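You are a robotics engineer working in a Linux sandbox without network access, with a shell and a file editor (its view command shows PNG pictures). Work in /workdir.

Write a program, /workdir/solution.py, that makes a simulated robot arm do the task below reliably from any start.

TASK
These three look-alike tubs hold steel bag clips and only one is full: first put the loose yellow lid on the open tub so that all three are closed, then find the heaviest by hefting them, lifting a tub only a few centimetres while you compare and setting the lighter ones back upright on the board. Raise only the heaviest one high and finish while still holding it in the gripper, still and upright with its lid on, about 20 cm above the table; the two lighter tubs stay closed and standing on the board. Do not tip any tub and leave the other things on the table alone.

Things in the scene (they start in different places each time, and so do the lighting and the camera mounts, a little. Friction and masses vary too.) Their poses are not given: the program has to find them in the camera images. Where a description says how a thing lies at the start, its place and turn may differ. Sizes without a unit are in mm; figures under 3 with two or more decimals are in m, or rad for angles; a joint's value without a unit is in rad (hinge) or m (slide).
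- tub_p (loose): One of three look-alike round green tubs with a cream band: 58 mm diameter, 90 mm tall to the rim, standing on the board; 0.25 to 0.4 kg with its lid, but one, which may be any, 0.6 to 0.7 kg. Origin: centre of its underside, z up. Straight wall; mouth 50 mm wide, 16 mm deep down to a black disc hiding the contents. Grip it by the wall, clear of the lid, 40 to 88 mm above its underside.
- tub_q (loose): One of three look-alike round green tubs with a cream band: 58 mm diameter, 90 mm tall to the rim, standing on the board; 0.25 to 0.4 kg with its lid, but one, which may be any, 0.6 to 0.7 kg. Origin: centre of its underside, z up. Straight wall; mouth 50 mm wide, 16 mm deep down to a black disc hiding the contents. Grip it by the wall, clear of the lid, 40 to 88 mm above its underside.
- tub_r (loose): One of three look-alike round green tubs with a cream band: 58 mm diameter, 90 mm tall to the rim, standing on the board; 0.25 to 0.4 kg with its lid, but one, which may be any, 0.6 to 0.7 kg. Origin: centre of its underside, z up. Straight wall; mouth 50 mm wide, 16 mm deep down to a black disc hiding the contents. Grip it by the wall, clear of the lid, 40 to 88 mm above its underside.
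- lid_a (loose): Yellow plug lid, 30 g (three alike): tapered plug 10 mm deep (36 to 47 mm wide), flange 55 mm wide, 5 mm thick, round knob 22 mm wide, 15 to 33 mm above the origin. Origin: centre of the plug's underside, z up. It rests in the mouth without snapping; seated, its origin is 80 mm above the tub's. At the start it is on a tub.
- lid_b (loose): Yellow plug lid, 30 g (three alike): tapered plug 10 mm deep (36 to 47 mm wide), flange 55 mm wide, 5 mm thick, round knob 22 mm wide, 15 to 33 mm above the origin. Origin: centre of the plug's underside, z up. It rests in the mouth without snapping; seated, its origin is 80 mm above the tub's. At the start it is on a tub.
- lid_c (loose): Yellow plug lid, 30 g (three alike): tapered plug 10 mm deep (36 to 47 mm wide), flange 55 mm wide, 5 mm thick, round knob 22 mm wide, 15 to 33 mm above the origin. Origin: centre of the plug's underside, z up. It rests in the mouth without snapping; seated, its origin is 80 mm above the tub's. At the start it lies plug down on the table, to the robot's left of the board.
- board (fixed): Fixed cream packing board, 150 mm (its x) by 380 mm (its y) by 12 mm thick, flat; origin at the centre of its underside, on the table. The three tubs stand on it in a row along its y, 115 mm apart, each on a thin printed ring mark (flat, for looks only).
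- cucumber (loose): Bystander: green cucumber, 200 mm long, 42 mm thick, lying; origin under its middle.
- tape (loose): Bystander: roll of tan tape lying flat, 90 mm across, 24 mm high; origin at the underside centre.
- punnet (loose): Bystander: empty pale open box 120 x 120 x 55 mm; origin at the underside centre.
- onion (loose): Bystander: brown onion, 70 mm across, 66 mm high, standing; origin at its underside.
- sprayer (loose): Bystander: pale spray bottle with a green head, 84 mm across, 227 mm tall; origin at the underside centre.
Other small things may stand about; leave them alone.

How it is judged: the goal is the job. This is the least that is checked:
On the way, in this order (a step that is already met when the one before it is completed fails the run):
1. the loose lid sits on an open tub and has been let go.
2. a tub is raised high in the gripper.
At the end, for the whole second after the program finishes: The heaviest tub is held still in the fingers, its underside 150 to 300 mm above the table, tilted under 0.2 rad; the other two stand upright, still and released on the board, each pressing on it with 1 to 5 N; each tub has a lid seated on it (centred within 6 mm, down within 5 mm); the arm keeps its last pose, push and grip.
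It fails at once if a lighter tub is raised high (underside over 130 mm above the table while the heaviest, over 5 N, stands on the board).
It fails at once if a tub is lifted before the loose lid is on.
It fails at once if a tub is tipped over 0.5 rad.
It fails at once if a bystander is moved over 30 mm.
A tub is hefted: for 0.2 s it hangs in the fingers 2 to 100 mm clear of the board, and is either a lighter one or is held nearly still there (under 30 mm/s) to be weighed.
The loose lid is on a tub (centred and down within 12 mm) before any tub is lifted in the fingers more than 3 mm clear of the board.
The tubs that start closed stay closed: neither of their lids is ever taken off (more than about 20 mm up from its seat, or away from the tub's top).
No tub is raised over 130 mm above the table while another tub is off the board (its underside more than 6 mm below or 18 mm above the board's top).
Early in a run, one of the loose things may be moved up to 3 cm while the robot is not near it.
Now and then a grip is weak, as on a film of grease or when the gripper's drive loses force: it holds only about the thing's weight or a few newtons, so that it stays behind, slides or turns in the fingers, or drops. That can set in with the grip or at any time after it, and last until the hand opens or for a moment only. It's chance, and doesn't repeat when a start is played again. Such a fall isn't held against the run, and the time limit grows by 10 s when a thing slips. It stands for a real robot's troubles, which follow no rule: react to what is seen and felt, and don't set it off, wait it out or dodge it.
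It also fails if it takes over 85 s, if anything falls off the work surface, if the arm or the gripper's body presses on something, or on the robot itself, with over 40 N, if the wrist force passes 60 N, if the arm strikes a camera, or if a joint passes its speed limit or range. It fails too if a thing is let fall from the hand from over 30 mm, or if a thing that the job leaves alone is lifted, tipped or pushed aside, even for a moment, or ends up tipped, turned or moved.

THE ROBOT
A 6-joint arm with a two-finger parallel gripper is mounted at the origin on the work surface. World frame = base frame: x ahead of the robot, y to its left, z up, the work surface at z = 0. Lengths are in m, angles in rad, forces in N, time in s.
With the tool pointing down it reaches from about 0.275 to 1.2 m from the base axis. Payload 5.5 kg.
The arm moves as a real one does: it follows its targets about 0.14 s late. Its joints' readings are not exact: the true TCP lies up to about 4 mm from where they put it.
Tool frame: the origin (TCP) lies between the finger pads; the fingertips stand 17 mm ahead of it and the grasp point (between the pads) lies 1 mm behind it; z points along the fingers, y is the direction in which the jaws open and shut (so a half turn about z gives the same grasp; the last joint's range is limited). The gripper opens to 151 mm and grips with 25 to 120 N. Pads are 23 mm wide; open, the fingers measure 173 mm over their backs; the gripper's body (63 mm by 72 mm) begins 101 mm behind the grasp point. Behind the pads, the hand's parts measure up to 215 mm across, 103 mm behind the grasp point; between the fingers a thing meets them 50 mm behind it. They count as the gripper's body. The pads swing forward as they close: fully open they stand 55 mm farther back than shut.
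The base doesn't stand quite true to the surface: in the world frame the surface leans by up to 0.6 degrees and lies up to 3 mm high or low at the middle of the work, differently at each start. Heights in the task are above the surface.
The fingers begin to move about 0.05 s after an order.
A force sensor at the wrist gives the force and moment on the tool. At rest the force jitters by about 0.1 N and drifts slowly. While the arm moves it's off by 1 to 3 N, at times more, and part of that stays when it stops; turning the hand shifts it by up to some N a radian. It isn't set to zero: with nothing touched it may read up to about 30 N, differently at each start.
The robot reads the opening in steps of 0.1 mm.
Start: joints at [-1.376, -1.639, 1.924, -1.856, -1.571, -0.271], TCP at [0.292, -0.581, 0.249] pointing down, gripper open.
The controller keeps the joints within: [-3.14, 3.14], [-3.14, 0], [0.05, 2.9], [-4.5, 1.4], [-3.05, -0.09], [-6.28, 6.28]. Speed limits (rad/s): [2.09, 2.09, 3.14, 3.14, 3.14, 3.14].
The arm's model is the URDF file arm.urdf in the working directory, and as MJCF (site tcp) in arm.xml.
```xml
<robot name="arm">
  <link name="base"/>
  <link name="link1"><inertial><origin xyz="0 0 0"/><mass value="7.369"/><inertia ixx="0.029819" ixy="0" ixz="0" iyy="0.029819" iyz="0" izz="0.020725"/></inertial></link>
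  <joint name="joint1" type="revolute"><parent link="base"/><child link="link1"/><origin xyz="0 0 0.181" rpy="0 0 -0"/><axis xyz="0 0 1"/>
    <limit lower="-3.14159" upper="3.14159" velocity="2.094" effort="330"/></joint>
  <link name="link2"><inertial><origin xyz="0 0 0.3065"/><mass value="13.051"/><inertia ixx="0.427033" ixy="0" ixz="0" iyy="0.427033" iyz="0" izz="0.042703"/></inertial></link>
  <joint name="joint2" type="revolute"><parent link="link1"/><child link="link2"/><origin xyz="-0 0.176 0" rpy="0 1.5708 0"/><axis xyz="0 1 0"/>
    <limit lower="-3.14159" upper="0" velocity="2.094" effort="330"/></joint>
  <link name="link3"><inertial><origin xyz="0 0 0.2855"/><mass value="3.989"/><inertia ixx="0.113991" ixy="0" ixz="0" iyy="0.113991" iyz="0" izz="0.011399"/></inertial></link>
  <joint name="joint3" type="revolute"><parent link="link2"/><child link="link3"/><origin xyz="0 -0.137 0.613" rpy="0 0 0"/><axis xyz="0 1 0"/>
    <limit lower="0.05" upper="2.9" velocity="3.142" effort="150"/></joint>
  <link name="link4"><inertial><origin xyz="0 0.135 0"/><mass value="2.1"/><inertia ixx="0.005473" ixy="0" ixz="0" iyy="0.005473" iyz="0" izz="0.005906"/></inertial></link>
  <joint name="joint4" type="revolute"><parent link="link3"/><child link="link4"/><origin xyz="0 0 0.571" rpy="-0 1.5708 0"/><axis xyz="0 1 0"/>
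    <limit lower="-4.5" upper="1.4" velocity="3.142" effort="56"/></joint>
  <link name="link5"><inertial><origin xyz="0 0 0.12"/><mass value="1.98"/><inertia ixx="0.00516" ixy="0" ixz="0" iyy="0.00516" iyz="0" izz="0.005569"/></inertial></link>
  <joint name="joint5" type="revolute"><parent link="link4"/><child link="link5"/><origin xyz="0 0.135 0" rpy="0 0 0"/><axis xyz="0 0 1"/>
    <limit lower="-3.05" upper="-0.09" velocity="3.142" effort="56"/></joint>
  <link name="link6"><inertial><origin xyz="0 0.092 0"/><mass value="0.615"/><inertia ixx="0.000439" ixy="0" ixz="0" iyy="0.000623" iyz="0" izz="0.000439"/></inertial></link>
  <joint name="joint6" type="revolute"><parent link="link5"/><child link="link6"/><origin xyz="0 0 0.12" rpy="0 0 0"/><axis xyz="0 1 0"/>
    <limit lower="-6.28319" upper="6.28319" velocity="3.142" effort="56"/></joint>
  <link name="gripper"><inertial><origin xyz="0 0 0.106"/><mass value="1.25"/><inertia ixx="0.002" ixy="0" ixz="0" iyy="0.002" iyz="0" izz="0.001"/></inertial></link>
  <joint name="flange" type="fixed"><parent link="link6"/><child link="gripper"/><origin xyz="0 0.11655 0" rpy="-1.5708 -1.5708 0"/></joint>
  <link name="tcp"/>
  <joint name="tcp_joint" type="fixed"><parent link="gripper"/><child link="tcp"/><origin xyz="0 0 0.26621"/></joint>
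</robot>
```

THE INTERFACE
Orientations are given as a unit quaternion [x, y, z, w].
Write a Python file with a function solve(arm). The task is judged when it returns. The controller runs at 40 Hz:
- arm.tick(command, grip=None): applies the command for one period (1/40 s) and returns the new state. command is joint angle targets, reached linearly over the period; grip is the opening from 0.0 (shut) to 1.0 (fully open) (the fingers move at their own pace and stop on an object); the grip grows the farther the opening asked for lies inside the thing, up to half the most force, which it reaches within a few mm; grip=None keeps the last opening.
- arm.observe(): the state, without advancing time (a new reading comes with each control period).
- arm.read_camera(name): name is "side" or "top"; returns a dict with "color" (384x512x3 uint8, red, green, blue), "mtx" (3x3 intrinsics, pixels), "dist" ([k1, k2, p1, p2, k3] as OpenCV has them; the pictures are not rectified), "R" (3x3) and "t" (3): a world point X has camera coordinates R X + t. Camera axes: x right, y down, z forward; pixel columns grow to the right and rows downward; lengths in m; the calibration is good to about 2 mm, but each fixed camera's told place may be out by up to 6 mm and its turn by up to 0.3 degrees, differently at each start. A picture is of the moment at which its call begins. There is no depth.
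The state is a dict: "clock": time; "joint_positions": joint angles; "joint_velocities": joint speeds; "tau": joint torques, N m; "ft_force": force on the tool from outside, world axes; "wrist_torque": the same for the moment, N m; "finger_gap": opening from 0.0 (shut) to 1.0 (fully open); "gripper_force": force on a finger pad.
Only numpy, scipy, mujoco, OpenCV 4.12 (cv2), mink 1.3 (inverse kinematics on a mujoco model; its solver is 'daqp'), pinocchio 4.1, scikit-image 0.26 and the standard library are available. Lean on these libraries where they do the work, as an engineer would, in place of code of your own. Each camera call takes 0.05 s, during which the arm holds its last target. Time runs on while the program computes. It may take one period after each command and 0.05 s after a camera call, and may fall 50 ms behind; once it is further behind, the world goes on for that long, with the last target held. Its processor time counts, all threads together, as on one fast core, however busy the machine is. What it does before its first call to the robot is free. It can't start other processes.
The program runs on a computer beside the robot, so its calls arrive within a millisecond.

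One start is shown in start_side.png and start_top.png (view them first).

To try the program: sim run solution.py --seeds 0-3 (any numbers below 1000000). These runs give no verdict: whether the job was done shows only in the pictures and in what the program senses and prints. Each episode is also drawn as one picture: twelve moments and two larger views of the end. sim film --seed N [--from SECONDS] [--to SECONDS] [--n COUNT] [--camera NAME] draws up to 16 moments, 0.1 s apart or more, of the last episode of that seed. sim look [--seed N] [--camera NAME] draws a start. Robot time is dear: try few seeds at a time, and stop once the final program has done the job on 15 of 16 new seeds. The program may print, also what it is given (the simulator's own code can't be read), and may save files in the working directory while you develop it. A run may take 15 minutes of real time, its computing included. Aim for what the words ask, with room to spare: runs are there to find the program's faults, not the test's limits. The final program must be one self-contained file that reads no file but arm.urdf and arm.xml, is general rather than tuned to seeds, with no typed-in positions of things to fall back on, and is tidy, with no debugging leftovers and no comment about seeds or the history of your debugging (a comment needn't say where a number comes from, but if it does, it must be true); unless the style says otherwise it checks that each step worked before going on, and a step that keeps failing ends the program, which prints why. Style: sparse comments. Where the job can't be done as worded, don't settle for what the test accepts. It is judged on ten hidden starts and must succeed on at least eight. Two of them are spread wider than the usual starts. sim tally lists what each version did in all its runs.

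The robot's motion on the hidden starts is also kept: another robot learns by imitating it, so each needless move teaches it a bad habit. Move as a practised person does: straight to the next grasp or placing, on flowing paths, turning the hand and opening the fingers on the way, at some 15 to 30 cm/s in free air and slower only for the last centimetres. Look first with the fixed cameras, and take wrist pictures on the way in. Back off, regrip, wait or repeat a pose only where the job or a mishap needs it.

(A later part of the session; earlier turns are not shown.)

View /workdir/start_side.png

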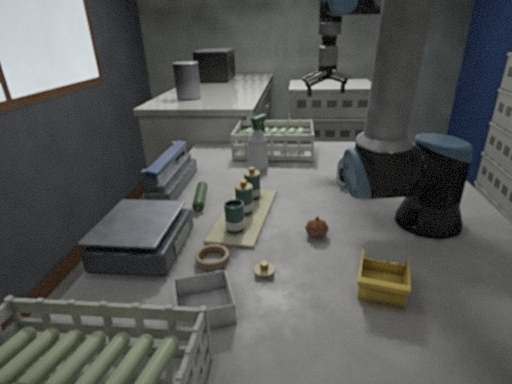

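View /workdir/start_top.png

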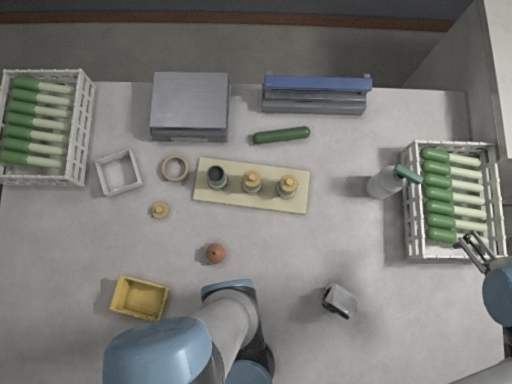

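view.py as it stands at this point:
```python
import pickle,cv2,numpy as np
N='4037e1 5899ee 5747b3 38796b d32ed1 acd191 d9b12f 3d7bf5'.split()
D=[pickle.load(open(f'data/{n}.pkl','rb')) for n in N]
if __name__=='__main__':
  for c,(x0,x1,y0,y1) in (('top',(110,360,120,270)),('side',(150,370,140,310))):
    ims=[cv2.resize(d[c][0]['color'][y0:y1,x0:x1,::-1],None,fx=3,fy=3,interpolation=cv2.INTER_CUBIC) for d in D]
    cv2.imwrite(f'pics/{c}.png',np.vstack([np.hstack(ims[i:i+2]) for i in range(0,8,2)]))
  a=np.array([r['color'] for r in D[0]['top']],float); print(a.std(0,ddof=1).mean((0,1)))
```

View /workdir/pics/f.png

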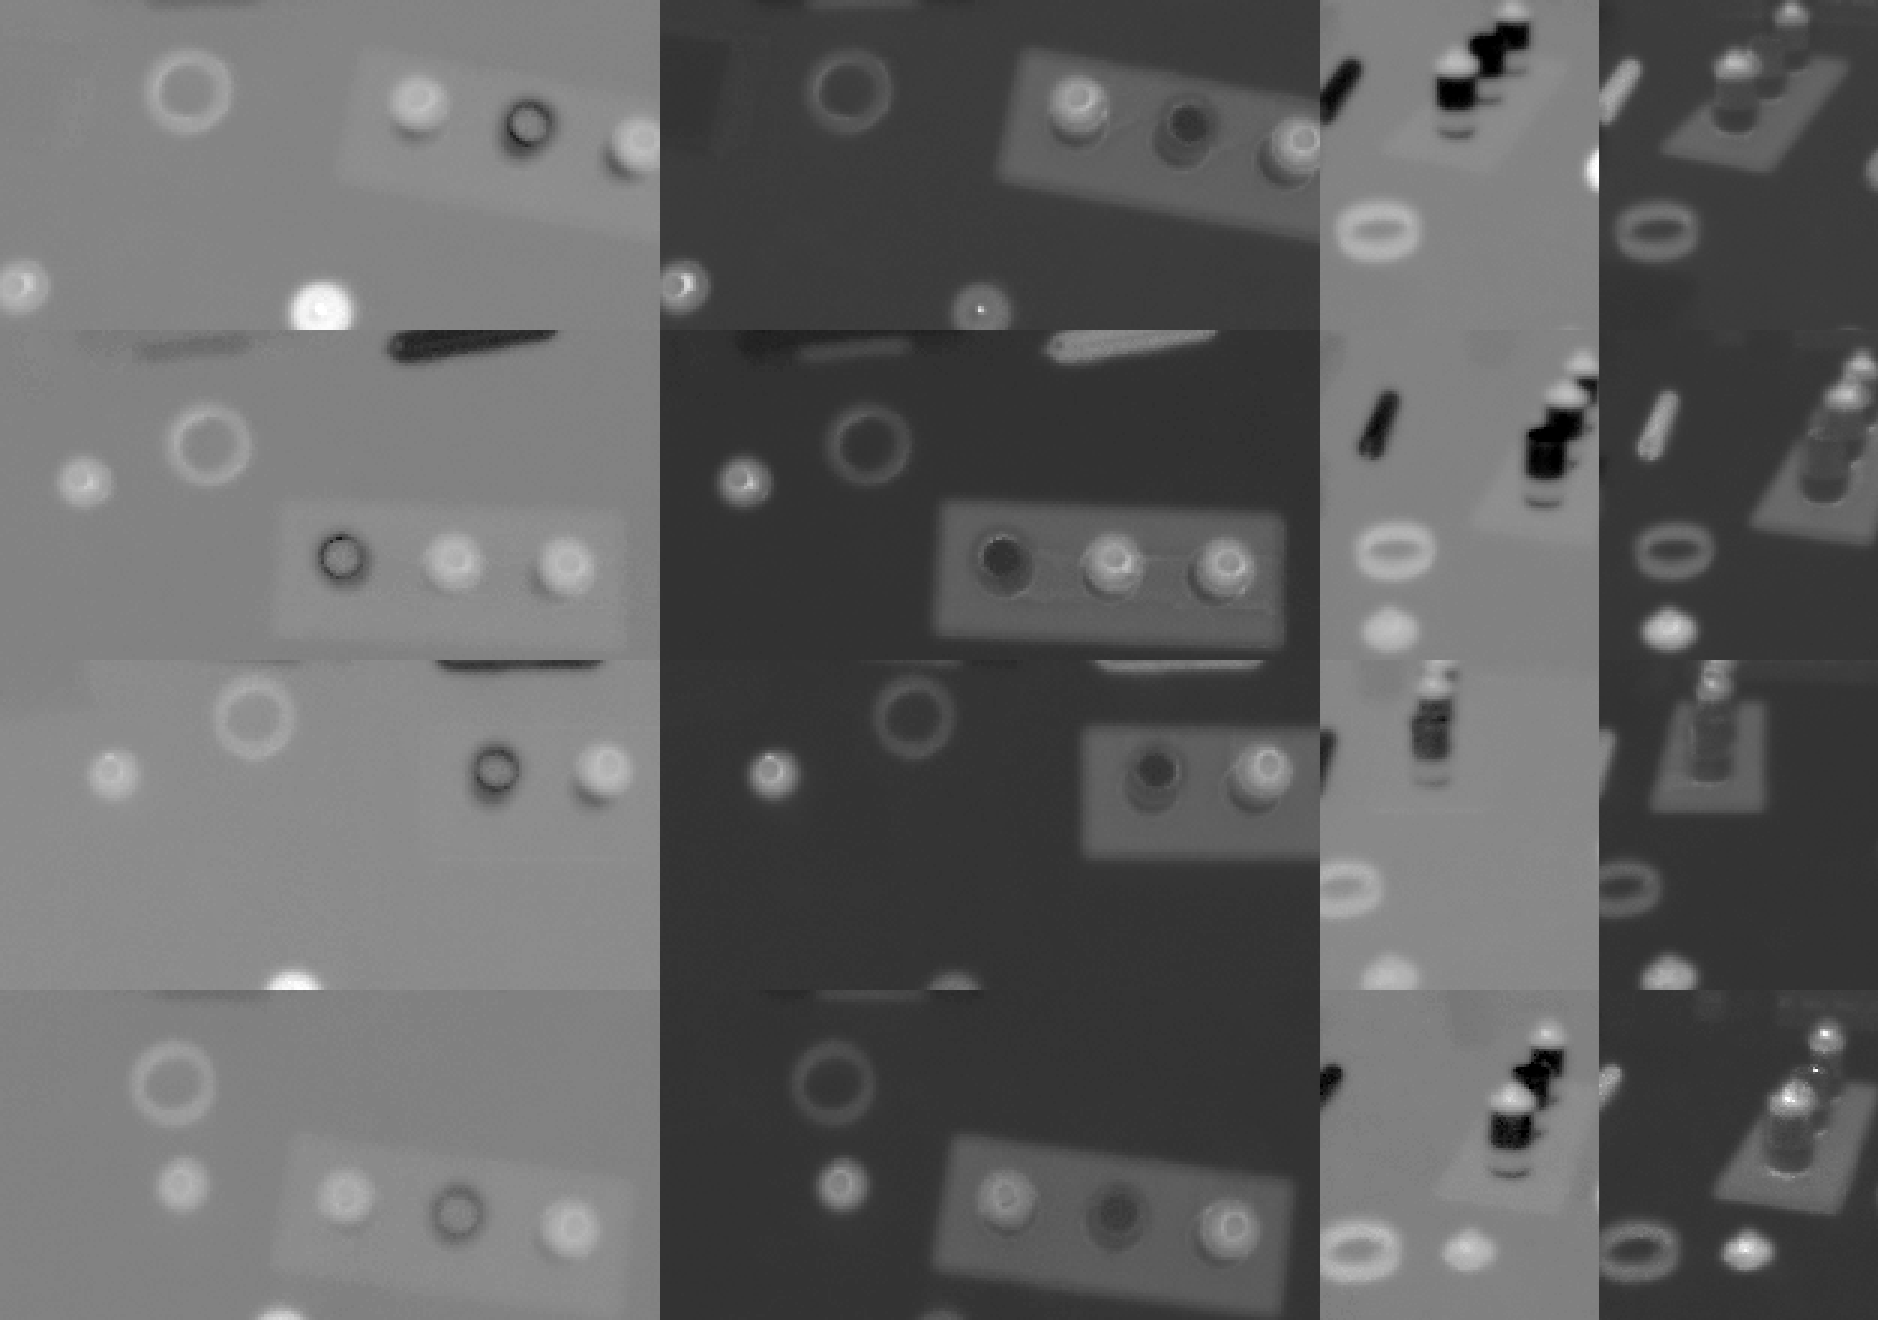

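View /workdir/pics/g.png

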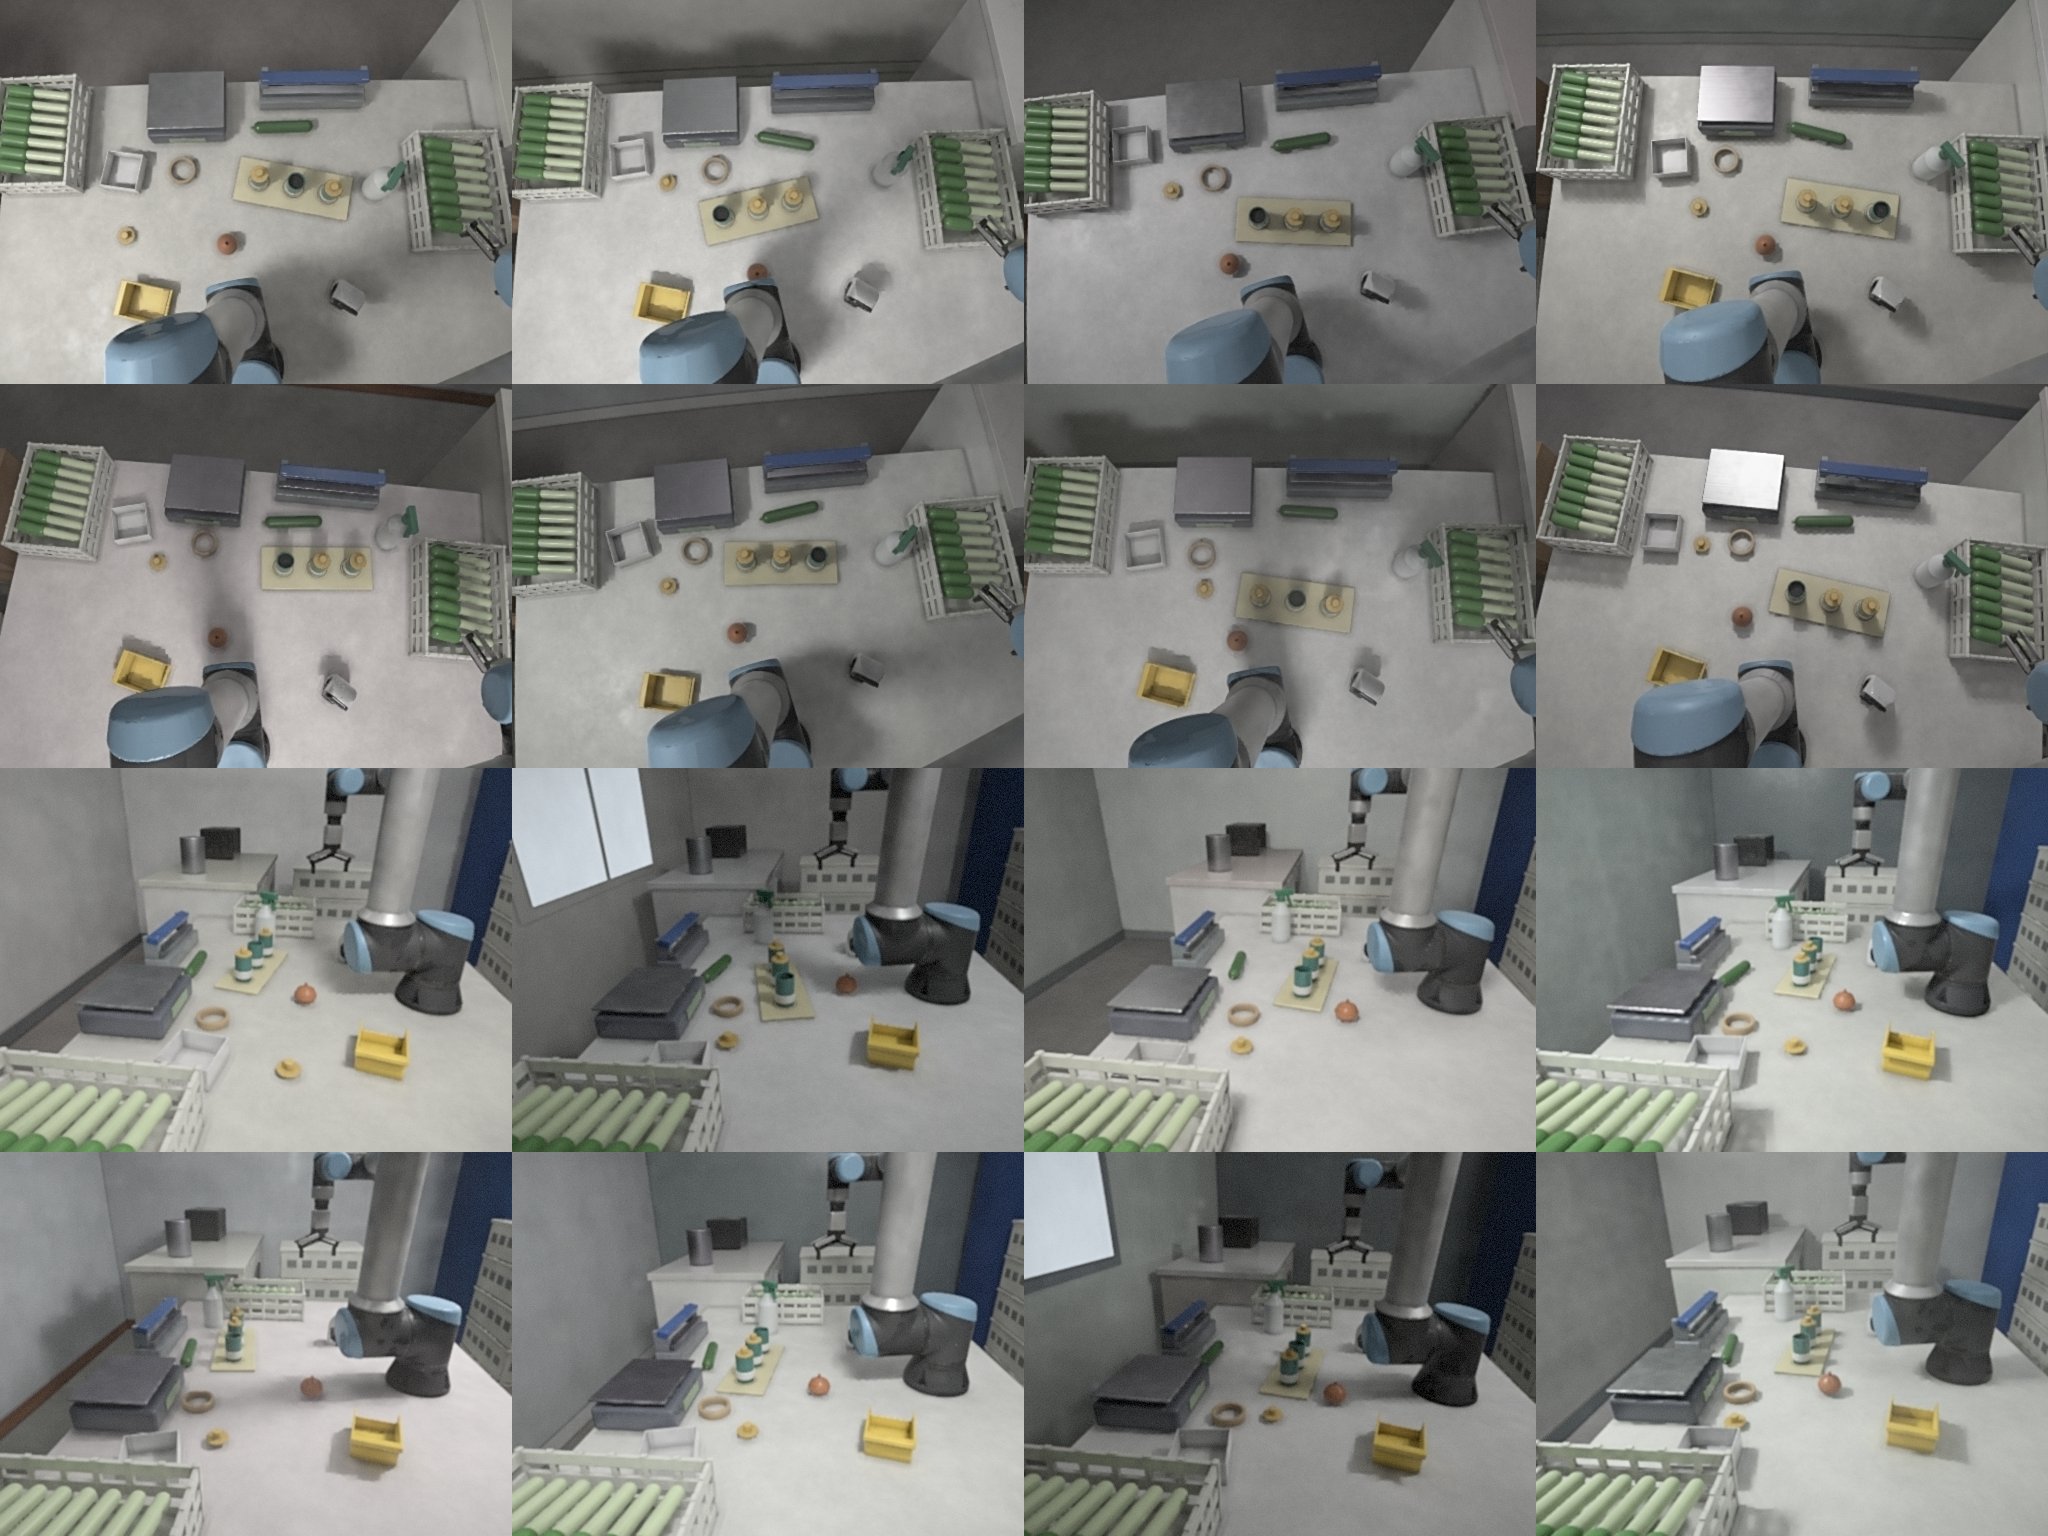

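```bash
cd /workdir; cat > per.py <<'E'
import cv2, numpy as np
from scipy import ndimage
cv2.setNumThreads(1)
BOARD_SIZE=np.array([0.150,0.380]); BOARD_Z=0.012
TUB_R,TUB_H=0.029,0.090
SEAT=0.080
LID_PARTS=[('lid',0.018,0.0,0.0235,0.010),('lid',0.0275,0.010,0.0275,0.015),('lid',0.011,0.015,0.011,0.033)]
_a=np.linspace(0,2*np.pi,28,endpoint=False); CIRCLE=np.c_[np.cos(_a),np.sin(_a),0*_a]
class View:
    def __init__(s,shot):
        s.K,s.dist,s.R,s.t=(np.asarray(shot[k],float) for k in('mtx','dist','R','t'))
        s.rvec=cv2.Rodrigues(s.R)[0]; s.eye=-s.R.T@s.t
        rgb=shot['color'].astype(np.float32)
        mid=rgb[130:300:4,120:400:4].reshape(-1,3)+1
        rgb*=np.median(mid[:,1:2]/mid,axis=0).astype(np.float32)/np.float32(np.median(mid[:,1]))
        s.luma=rgb@np.float32([.299,.587,.114])
        soft=cv2.GaussianBlur(s.luma,(0,0),1.5)+0.03
        s.red=(rgb[...,0]-rgb[...,1])/soft; s.yellow=(rgb[...,1]-rgb[...,2])/soft
    def project(s,P): return cv2.projectPoints(np.asarray(P,float).reshape(-1,3),s.rvec,s.t,s.K,s.dist)[0][:,0]
    def on_plane(s,px,z):
        n=cv2.undistortPoints(np.asarray(px,float).reshape(-1,1,2),s.K,s.dist)[:,0]
        d=np.c_[n,np.ones(len(n))]@s.R
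        return s.eye+d*((z-s.eye[2])/d[:,2:])
E
cat > v3.py <<'E'
from view import *
from per import *
for d in D:
  for c in ('top','side'):
    v=View(d[c][0])
    m=(v.red+v.yellow>0.3)&(v.red>0.09)
    n,l,st,ce=cv2.connectedComponentsWithStats(m.astype(np.uint8))
    print(c)
    for i in range(1,n):
        if st[i,4]<25: continue
        k=l==i
        print('  ',st[i,2:],v.on_plane(ce[i],0.02)[0,:2].round(3),'red %.2f yel %.2f lum %.2f'%tuple(np.percentile(a[k],70) for a in (v.red,v.yellow,v.luma)))
v=View(D[0]['top'][0]); np.set_printoptions(linewidth=250,precision=2,suppress=True)
for a in (v.luma,v.red,v.yellow): print(a[181,280:312]); print(a[150:200,259])
E
python v3.py
```

```text
top
   [ 15  15 176] [ 0.609 -0.035] red 0.12 yel 0.26 lum 0.98
   [ 15  15 175] [ 0.555 -0.279] red 0.12 yel 0.25 lum 0.88
   [ 13  12 120] [0.414 0.401] red 0.12 yel 0.24 lum 1.05
   [ 18  17 252] [0.379 0.075] red 0.30 yel 0.14 lum 0.73
   [  53   39 1205] [0.204 0.34 ] red 0.15 yel 0.34 lum 1.03
side
   [11  7 57] [ 0.613 -0.243] red 0.13 yel 0.30 lum 1.04
   [ 20  18 273] [0.372 0.063] red 0.33 yel 0.17 lum 0.86
   [  53   49 2036] [0.197 0.325] red 0.15 yel 0.45 lum 1.09
   [ 23  18 304] [0.408 0.408] red 0.14 yel 0.32 lum 1.08
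top
   [ 13  12 130] [0.589 0.33 ] red 0.13 yel 0.28 lum 0.93
   [ 16  15 184] [ 0.527 -0.092] red 0.13 yel 0.27 lum 0.91
   [ 16  15 184] [0.503 0.029] red 0.13 yel 0.28 lum 0.99
   [ 5 12 34] [0.53  0.868] red 0.17 yel 0.14 lum 0.40
   [ 4  8 28] [0.474 0.862] red 0.20 yel 0.14 lum 0.62
   [ 17  13 168] [0.284 0.038] red 0.29 yel 0.15 lum 0.50
   [  54   39 1591] [0.196 0.344] red 0.14 yel 0.37 lum 1.15
side
   [12  8 61] [ 0.534 -0.318] red 0.14 yel 0.32 lum 0.96
   [14  8 80] [ 0.506 -0.182] red 0.14 yel 0.34 lum 1.07
   [ 20  17 256] [0.279 0.015] red 0.36 yel 0.19 lum 0.64
   [  52   47 1974] [0.199 0.327] red 0.16 yel 0.49 lum 1.07
   [ 20  15 220] [0.592 0.339] red 0.16 yel 0.36 lum 1.08
top
   [ 12  12 115] [0.593 0.339] red 0.12 yel 0.25 lum 0.97
   [ 17  16 193] [ 0.461 -0.063] red 0.13 yel 0.29 lum 0.88
   [ 15  16 191] [ 0.443 -0.187] red 0.13 yel 0.28 lum 0.83
   [ 17  18 241] [0.331 0.165] red 0.31 yel 0.16 lum 0.66
side
   [ 9  7 43] [ 0.439 -0.381] red 0.12 yel 0.29 lum 0.87
   [11  7 56] [ 0.46  -0.248] red 0.13 yel 0.32 lum 0.93
   [ 21  19 315] [0.331 0.163] red 0.34 yel 0.19 lum 0.79
   [ 19  15 215] [0.591 0.355] red 0.14 yel 0.33 lum 1.00
top
   [ 9 11 43] [0.533 0.863] red 0.18 yel 0.14 lum 0.29
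   [ 15  15 179] [ 0.506 -0.046] red 0.12 yel 0.26 lum 0.95
   [ 15  16 184] [ 0.489 -0.169] red 0.12 yel 0.26 lum 0.93
   [ 12  13 116] [0.467 0.312] red 0.12 yel 0.24 lum 0.98
   [ 18  18 251] [0.348 0.088] red 0.31 yel 0.15 lum 0.68
   [  56   39 1536] [0.2   0.333] red 0.15 yel 0.38 lum 0.95
side
   [ 9  6 37] [ 0.496 -0.411] red 0.12 yel 0.29 lum 0.97
   [10  7 47] [ 0.513 -0.274] red 0.12 yel 0.29 lum 0.98
   [ 20  18 274] [0.346 0.081] red 0.32 yel 0.17 lum 0.82
   [  52   47 1941] [0.198 0.334] red 0.14 yel 0.46 lum 1.00
   [ 20  15 212] [0.466 0.331] red 0.14 yel 0.31 lum 1.04
top
   [ 187   20 1134] [ 1.334 -0.535] red 0.23 yel 0.14 lum 0.30
   [ 13  12 119] [ 0.623 -0.219] red 0.11 yel 0.28 lum 0.85
   [ 12  13 111] [ 0.634 -0.343] red 0.11 yel 0.27 lum 0.80
   [ 12  12 103] [0.567 0.334] red 0.11 yel 0.27 lum 0.86
   [ 16  17 216] [0.333 0.105] red 0.28 yel 0.15 lum 0.44
   [  53   39 1429] [0.2   0.341] red 0.13 yel 0.41 lum 1.04
side
   [ 129  114 1051] [1.085 0.192] red 0.24 yel 0.14 lum 0.42
   [ 17  14 176] [0.336 0.097] red 0.23 yel 0.12 lum 0.68
   [  50   48 1939] [0.199 0.329] red 0.14 yel 0.42 lum 0.97
   [ 19  15 190] [0.568 0.352] red 0.11 yel 0.29 lum 1.09
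top
   [ 16  15 173] [ 0.603 -0.075] red 0.12 yel 0.27 lum 0.90
   [ 16  14 174] [0.615 0.048] red 0.13 yel 0.27 lum 0.92
   [ 13  12 129] [0.538 0.311] red 0.12 yel 0.26 lum 0.94
   [ 17  17 237] [0.36  0.099] red 0.32 yel 0.16 lum 0.68
   [  53   37 1579] [0.201 0.334] red 0.13 yel 0.32 lum 1.11
side
   [10  7 50] [ 0.619 -0.277] red 0.13 yel 0.30 lum 0.97
   [12  8 72] [ 0.633 -0.144] red 0.13 yel 0.31 lum 0.97
   [ 20  18 271] [0.361 0.088] red 0.32 yel 0.18 lum 0.83
   [  51   47 1941] [0.199 0.325] red 0.14 yel 0.45 lum 1.07
   [ 19  15 206] [0.538 0.323] red 0.14 yel 0.33 lum 1.02
top
   [ 12  12 112] [0.502 0.223] red 0.11 yel 0.24 lum 0.89
   [ 14  13 131] [0.493 0.045] red 0.10 yel 0.23 lum 0.69
   [ 15  15 176] [ 0.461 -0.202] red 0.11 yel 0.25 lum 1.00
   [ 16  16 196] [0.336 0.112] red 0.24 yel 0.12 lum 0.63
   [  56   43 1740] [0.194 0.334] red 0.15 yel 0.39 lum 1.04
side
   [ 9  7 48] [ 0.458 -0.445] red 0.13 yel 0.30 lum 1.13
   [14  9 88] [ 0.496 -0.164] red 0.16 yel 0.35 lum 0.81
   [ 22  20 320] [0.337 0.096] red 0.37 yel 0.20 lum 0.78
   [ 18  14 179] [0.504 0.235] red 0.15 yel 0.34 lum 1.13
   [  54   51 2135] [0.196 0.327] red 0.17 yel 0.50 lum 1.02
top
   [ 14  50 345] [0.816 0.96 ] red 0.15 yel 0.16 lum 0.42
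   [ 12  11 107] [0.619 0.319] red 0.12 yel 0.25 lum 0.92
   [ 7 11 38] [0.527 0.869] red 0.15 yel 0.16 lum 0.38
   [ 9  8 51] [0.475 0.864] red 0.15 yel 0.17 lum 0.30
   [ 16  15 190] [ 0.488 -0.137] red 0.13 yel 0.27 lum 0.88
   [ 16  16 189] [ 0.472 -0.261] red 0.13 yel 0.27 lum 0.85
   [ 17  18 240] [0.393 0.15 ] red 0.30 yel 0.15 lum 0.63
   [  58   35 1281] [0.207 0.343] red 0.15 yel 0.37 lum 0.71
side
   [ 7  5 28] [ 0.48  -0.487] red 0.11 yel 0.24 lum 0.91
   [ 8  6 35] [ 0.494 -0.353] red 0.12 yel 0.25 lum 0.91
   [ 20  17 250] [0.397 0.137] red 0.26 yel 0.13 lum 0.82
   [  52   46 1913] [0.198 0.325] red 0.13 yel 0.38 lum 0.91
   [ 19  12 169] [0.624 0.325] red 0.14 yel 0.32 lum 1.00
[0.98 0.95 0.94 0.91 0.8  0.77 0.84 0.73 0.44 0.22 0.22 0.24 0.29 0.29 0.34 0.36 0.35 0.34 0.33 0.33 0.34 0.29 0.27 0.37 0.52 0.61 0.68 0.7  0.7  0.69 0.71 0.72]
[1.07 1.07 1.07 1.06 1.06 1.04 1.03 0.96 0.89 0.86 0.99 1.06 1.04 1.06 1.04 0.99 0.93 0.93 0.9  0.94 0.97 0.99 0.99 1.   1.   0.9  0.81 0.86 0.95 0.98 1.01 1.01 0.83 0.68 0.67 0.69 0.78 0.94 0.91 0.83 0.82 0.83 0.96 1.04 1.05 1.09 1.1  1.09 1.1
 1.09]
[ 0.02  0.02  0.01  0.01  0.   -0.02 -0.04 -0.08 -0.09 -0.1  -0.08 -0.05 -0.01 -0.01  0.01 -0.01  0.01 -0.01 -0.01 -0.03 -0.04 -0.06 -0.08 -0.1  -0.08 -0.06 -0.03 -0.01  0.01  0.01  0.01  0.02]
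[ 0.    0.    0.    0.    0.    0.    0.    0.    0.    0.02  0.02  0.02  0.03  0.04  0.05  0.07  0.09  0.11  0.12  0.12  0.12  0.12  0.12  0.12  0.13  0.13  0.13  0.13  0.13  0.12  0.11  0.08  0.04  0.01 -0.03 -0.04 -0.03 -0.02 -0.    0.01  0.02
  0.02  0.02  0.02  0.02  0.02  0.02  0.02  0.02  0.02]
[ 0.11  0.11  0.11  0.11  0.1   0.09  0.07  0.06  0.05  0.06  0.03 -0.01 -0.04 -0.03 -0.04 -0.02 -0.04 -0.02 -0.02 -0.02 -0.02  0.    0.02  0.04  0.04  0.06  0.08  0.1   0.1   0.11  0.12  0.12]
[-0.   -0.   -0.   -0.    0.    0.    0.01  0.02  0.04  0.06  0.08  0.1   0.11  0.13  0.15  0.18  0.21  0.24  0.25  0.26  0.26  0.26  0.26  0.26  0.26  0.27  0.28  0.27  0.26  0.25  0.23  0.21  0.18  0.15  0.11  0.08  0.06  0.05  0.06  0.09  0.1
  0.11  0.12  0.11  0.11  0.12  0.11  0.11  0.11  0.11]
```

```bash
cd /workdir; cat >> per.py <<'E'

# Shapes are stacks of frusta: (paint, lower radius, lower z, upper radius, upper z).
LID_P,GREEN,BAND,MOUTH,BOARD_P=range(1,6)
LID=[(LID_P,0.018,0.0,0.0235,0.010),(LID_P,0.0275,0.010,0.0275,0.015),(LID_P,0.011,0.015,0.011,0.033)]
WALL=[(GREEN,TUB_R,0,TUB_R,0.008),(BAND,TUB_R,0.008,TUB_R,0.036),(GREEN,TUB_R,0.036,TUB_R,TUB_H)]
OPEN_TUB=WALL+[(MOUTH,0.025,TUB_H,0.025,TUB_H)]
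CLOSED_TUB=WALL+[(c,r0,z0+SEAT,r1,z1+SEAT) for c,r0,z0,r1,z1 in LID[1:]]
def outlines(view,shape,p):
    rings=np.array([[CIRCLE*r0+[0,0,z0],CIRCLE*r1+[0,0,z1]] for _,r0,z0,r1,z1 in shape])+p
    return list(zip([s[0] for s in shape],view.project(rings).reshape(len(shape),-1,2)))
def fit(view,shape,p,axes,behind=(),front=(),luma_w=0.0,dbg=None,n=4):
    SS=5
    p=np.array(p,float); axes=np.array(axes,float)
    pts=np.vstack([o for _,o in outlines(view,shape,p)])
    lo=np.maximum(np.floor(pts.min(0)).astype(int)-6,0); hi=np.minimum(np.ceil(pts.max(0)).astype(int)+7,view.luma.shape[::-1])
    w,h=hi-lo; box=np.s_[lo[1]:hi[1],lo[0]:hi[0]]
    def masks(p):
        im=np.zeros((h*SS,w*SS),np.uint8)
        for c,o in [*behind,*outlines(view,shape,p),*front]:
            cv2.fillConvexPoly(im,cv2.convexHull(np.int32(((o-lo+.5)*SS-.5)*16)),c,shift=4)
        m=np.dstack([cv2.resize(np.float32(im==c),(w,h),interpolation=cv2.INTER_AREA) for c in range(6)])
        return [cv2.GaussianBlur(m,(0,0),s).reshape(-1,6) for s in (0.7,1.7)]
    def resid(p):
        sharp,soft=masks(p); out=[];cols=[]
        for m,im,k in ((sharp,view.luma,luma_w),(soft,view.red,1),(soft,view.yellow,1)):
            y=im[box].ravel(); c=np.linalg.solve(m.T@m+1e-2*np.eye(6),m.T@y); out.append(k*(y-m@c)); cols.append(c)
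        return np.concatenate(out),np.array(cols)
    for _ in range(n):
        r,cols=resid(p)
        J=np.array([(resid(p+a*7e-4)[0]-resid(p-a*7e-4)[0])/14e-4 for a in axes]).T
        wt=1/np.sqrt(1+(r/0.03)**2)
        d=np.clip(np.linalg.lstsq(J*wt[:,None],-r*wt,rcond=None)[0],-.006,.006)
        p+=d@axes
        if np.abs(d).max()<1e-4: break
    if dbg is not None:
        r=resid(p)[0].reshape(3,h,w); dbg.append(cv2.resize(np.hstack([view.luma[box]*200,view.red[box]*600+128]+[x*1200+128 for x in r]).clip(0,255).astype(np.uint8),(750,150),interpolation=cv2.INTER_NEAREST))
    return p,cols
def blobs(mask,lo,hi):
    n,l,st,ce=cv2.connectedComponentsWithStats(mask.astype(np.uint8))
    return [(ce[i],st[i],l==i) for i in range(1,n) if lo<=st[i,4]<=hi]
def find_board(v):
    m=cv2.morphologyEx(np.uint8((v.yellow>0.058)&(v.red>-0.03)),cv2.MORPH_OPEN,np.ones((3,3)))
    best=None
    for c in cv2.findContours(m,cv2.RETR_EXTERNAL,cv2.CHAIN_APPROX_NONE)[0]:
        if len(c)<150: continue
        rect=cv2.minAreaRect(np.float32(v.on_plane(c,BOARD_Z)[:,:2]))
        e=np.abs(np.sort(rect[1])-BOARD_SIZE).sum()
        if best is None or e<best[0]: best=e,rect
    return best
E
cat > v4.py <<'E'
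from view import *
from per import *
import time
np.set_printoptions(linewidth=250,precision=1,suppress=True)
XY=np.eye(3)[:2]; rows=[]
for d in D:
    v=View(d['top'][0]); s=View(d['side'][0]); dbg=[]
    e,rect=find_board(v); corners=np.c_[cv2.boxPoints(rect),[BOARD_Z]*4]
    print('board',np.array(rect[0])*1e3,np.array(rect[1])*1e3,rect[2])
    B=[(BOARD_P,v.project(corners))]
    tubs=[]
    inside=np.zeros(v.luma.shape,np.uint8); cv2.fillConvexPoly(inside,np.int32(B[0][1]),1); inside=cv2.dilate(inside,np.ones((15,15)))
    for c,st,_ in blobs((v.yellow>0.18)&(v.red>0.07)&(v.red<0.2),60,330):
        if inside[int(c[1]),int(c[0])]:
            p=v.on_plane(c,0.109)[0]; p[2]=BOARD_Z
            q,_=fit(v,CLOSED_TUB,p,XY,B,dbg=dbg); tubs.append((q,CLOSED_TUB)); print(' closed',q*1e3,(q-p)*1e3)
        else:
            p=v.on_plane(c,0.017)[0]; p[2]=0
            lid,_=fit(v,LID,p,XY,dbg=dbg); q,_=fit(s,LID,lid,XY,dbg=dbg,n=8); print(' lid',lid*1e3,(lid-p)*1e3,'side',(q-lid)*1e3)
    for c,st,_ in blobs((v.yellow<0.035)&(v.luma<0.45)&(inside>0),60,330):
        p=v.on_plane(c,0.1)[0]; p[2]=BOARD_Z
        t=time.time();q,_=fit(v,OPEN_TUB,p,XY,B,luma_w=.25,dbg=dbg);t=time.time()-t; q2,_=fit(v,OPEN_TUB,p,XY,B); tubs.append((q,OPEN_TUB)); print(' open',q*1e3,(q-p)*1e3,(q2-q)*1e3,st[4],t)
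    tubs.sort(key=lambda t:t[0][1]); P=np.array([t[0] for t in tubs])*1e3
    print(' spacing',np.linalg.norm(np.diff(P,axis=0),axis=1),'bend',P[1]-(P[0]+P[2])/2)
    for i,(p,sh) in enumerate(tubs):
        o=[[x for x in outlines(s,t[1],t[0])] for t in tubs]
        q,_=fit(s,sh,p,np.eye(3)[[0,2]],[(BOARD_P,s.project(corners))]+sum(o[:i],[]),sum(o[i+1:],[]),dbg=dbg,n=8); print('  side',sh is OPEN_TUB,(q-p)*1e3)
    rows.append(np.vstack(dbg[:8]))
cv2.imwrite('pics/f.png',np.hstack(rows[:2]))
E
python v4.py
```

View /workdir/pics/f.png

```text
board [ 558.1 -145.3] [383.8 154.9] 77.55548858642578
 closed [584.2 -33.9  12. ] [-0.  -0.1  0. ]
 closed [ 534.5 -258.7   12. ] [-0.1  0.5  0. ]
 lid [414.7 401.9   0. ] [0.2 0.8 0. ] side [-7.1 -2.8  0. ]
 open [ 559.8 -146.4   12. ] [1.4 0.3 0. ] [ 0.9 -0.3  0. ] 132 0.01432657241821289
 spacing [115.1 115.1] bend [ 0.4 -0.1  0. ]
  side False [-2.5  0.  -6.5]
  side True [-3.  0.  1.]
  side False [-7.5  0.  -2.2]
board [483.6  28. ] [154.8 382.7] 11.26767349243164
 lid [591.5 331.4   0. ] [0.8 1.4 0. ] side [ 2.9 -2.6  0. ]
 closed [508.8 -85.2  12. ] [-0.1  0.3  0. ]
 closed [486.2  27.2  12. ] [-0.5 -0.3  0. ]
 open [463.6 138.6  12. ] [0.3 0.6 0. ] [-0.1  0.2  0. ] 104 0.010535955429077148
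 spacing [114.7 113.7] bend [-0.   0.5  0. ]
  side False [ 2.1  0.  -1.3]
  side False [4.  0.  1.8]
  side True [4.  0.  7.2]
board [447.6 -56.7] [382.5 153.3] 81.4819107055664
 lid [595.1 340.8   0. ] [1.2 1.2 0. ] side [-1.4  4.2  0. ]
 closed [447.3 -58.1  12. ] [-0.2 -0.   0. ]
 closed [ 430.4 -172.2   12. ] [-0.   0.3  0. ]
 open [463.5  55.   12. ] [ 0.  -0.8  0. ] [-0.6  0.1  0. ] 105 0.0101470947265625
 spacing [115.3 114.3] bend [0.3 0.5 0. ]
  side False [ 3.3  0.  -8. ]
  side False [ 1.2  0.  -6.8]
  side True [ 1.6  0.  -2.3]
board [ 474.3 -156.9] [384.6 154.2] 82.4325180053711
 closed [489.  -42.8  12. ] [-0.2 -0.1  0. ]
 closed [ 473.6 -156.5   12. ] [-0.3  0.   0. ]
 lid [467.3 313.3   0. ] [0.4 0.6 0. ] side [-0.3  7.   0. ]
 open [ 457.3 -270.2   12. ] [ 1.8 -0.8  0. ] [ 0.4 -0.5  0. ] 129 0.013966560363769531
 spacing [114.9 114.7] bend [0.4 0.  0. ]
  side True [ 3.9  0.  -1. ]
  side False [-0.7  0.  -0.4]
  side False [-1.   0.   0.3]
board [ 595.6 -204.9] [153.7 379. ] 5.078567028045654
 closed [ 597.8 -203.2   12. ] [-0.1  0.   0. ]
 closed [ 607.4 -318.1   12. ] [-0.1  0.3  0. ]
 lid [567.5 336.1   0. ] [1.  1.1 0. ] side [2.8 6.4 0. ]
 open [589.2 -88.9  12. ] [1.8 0.1 0. ] [ 0.3 -0.6  0. ] 92 0.013372421264648438
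 spacing [115.3 114.6] bend [-0.4  0.3  0. ]
  side False [ 6.1  0.  -3.4]
  side False [ 6.4  0.  -2.1]
  side True [3.5 0.  2.8]
board [577.5 -68.2] [380.1 152.3] 84.19379425048828
 closed [590.   44.8  12. ] [-0.5  0.1  0. ]
 closed [578.7 -68.9  12. ] [-0.8  0.3  0. ]
 lid [539.9 312.5   0. ] [0.8 0.6 0. ] side [0.1 0.2 0. ]
 open [ 567.3 -182.3   12. ] [ 1.7 -1.1  0. ] [0.5 0.  0. ] 112 0.01408529281616211
 spacing [114.  114.2] bend [ 0.1 -0.1  0. ]
  side True [ 7.3  0.  -2.2]
  side False [ 1.9  0.  -3.2]
  side False [ 1.1  0.  -1.4]
board [463.6 -74.3] [382.4 155.3] 82.8376693725586
 lid [503.8 224.9   0. ] [0.8 0.6 0. ] side [ 1.8 -0.8  0. ]
 closed [480.2  40.2  12. ] [-0.5 -0.8  0. ]
 closed [ 450.8 -187.6   12. ] [0.4 0.5 0. ]
Traceback (most recent call last):
  File "/workdir/v4.py", line 24, in <module>
    print(' spacing',np.linalg.norm(np.diff(P,axis=0),axis=1),'bend',P[1]-(P[0]+P[2])/2)
                                                                                ~^^^
IndexError: index 2 is out of bounds for axis 0 with size 2
```

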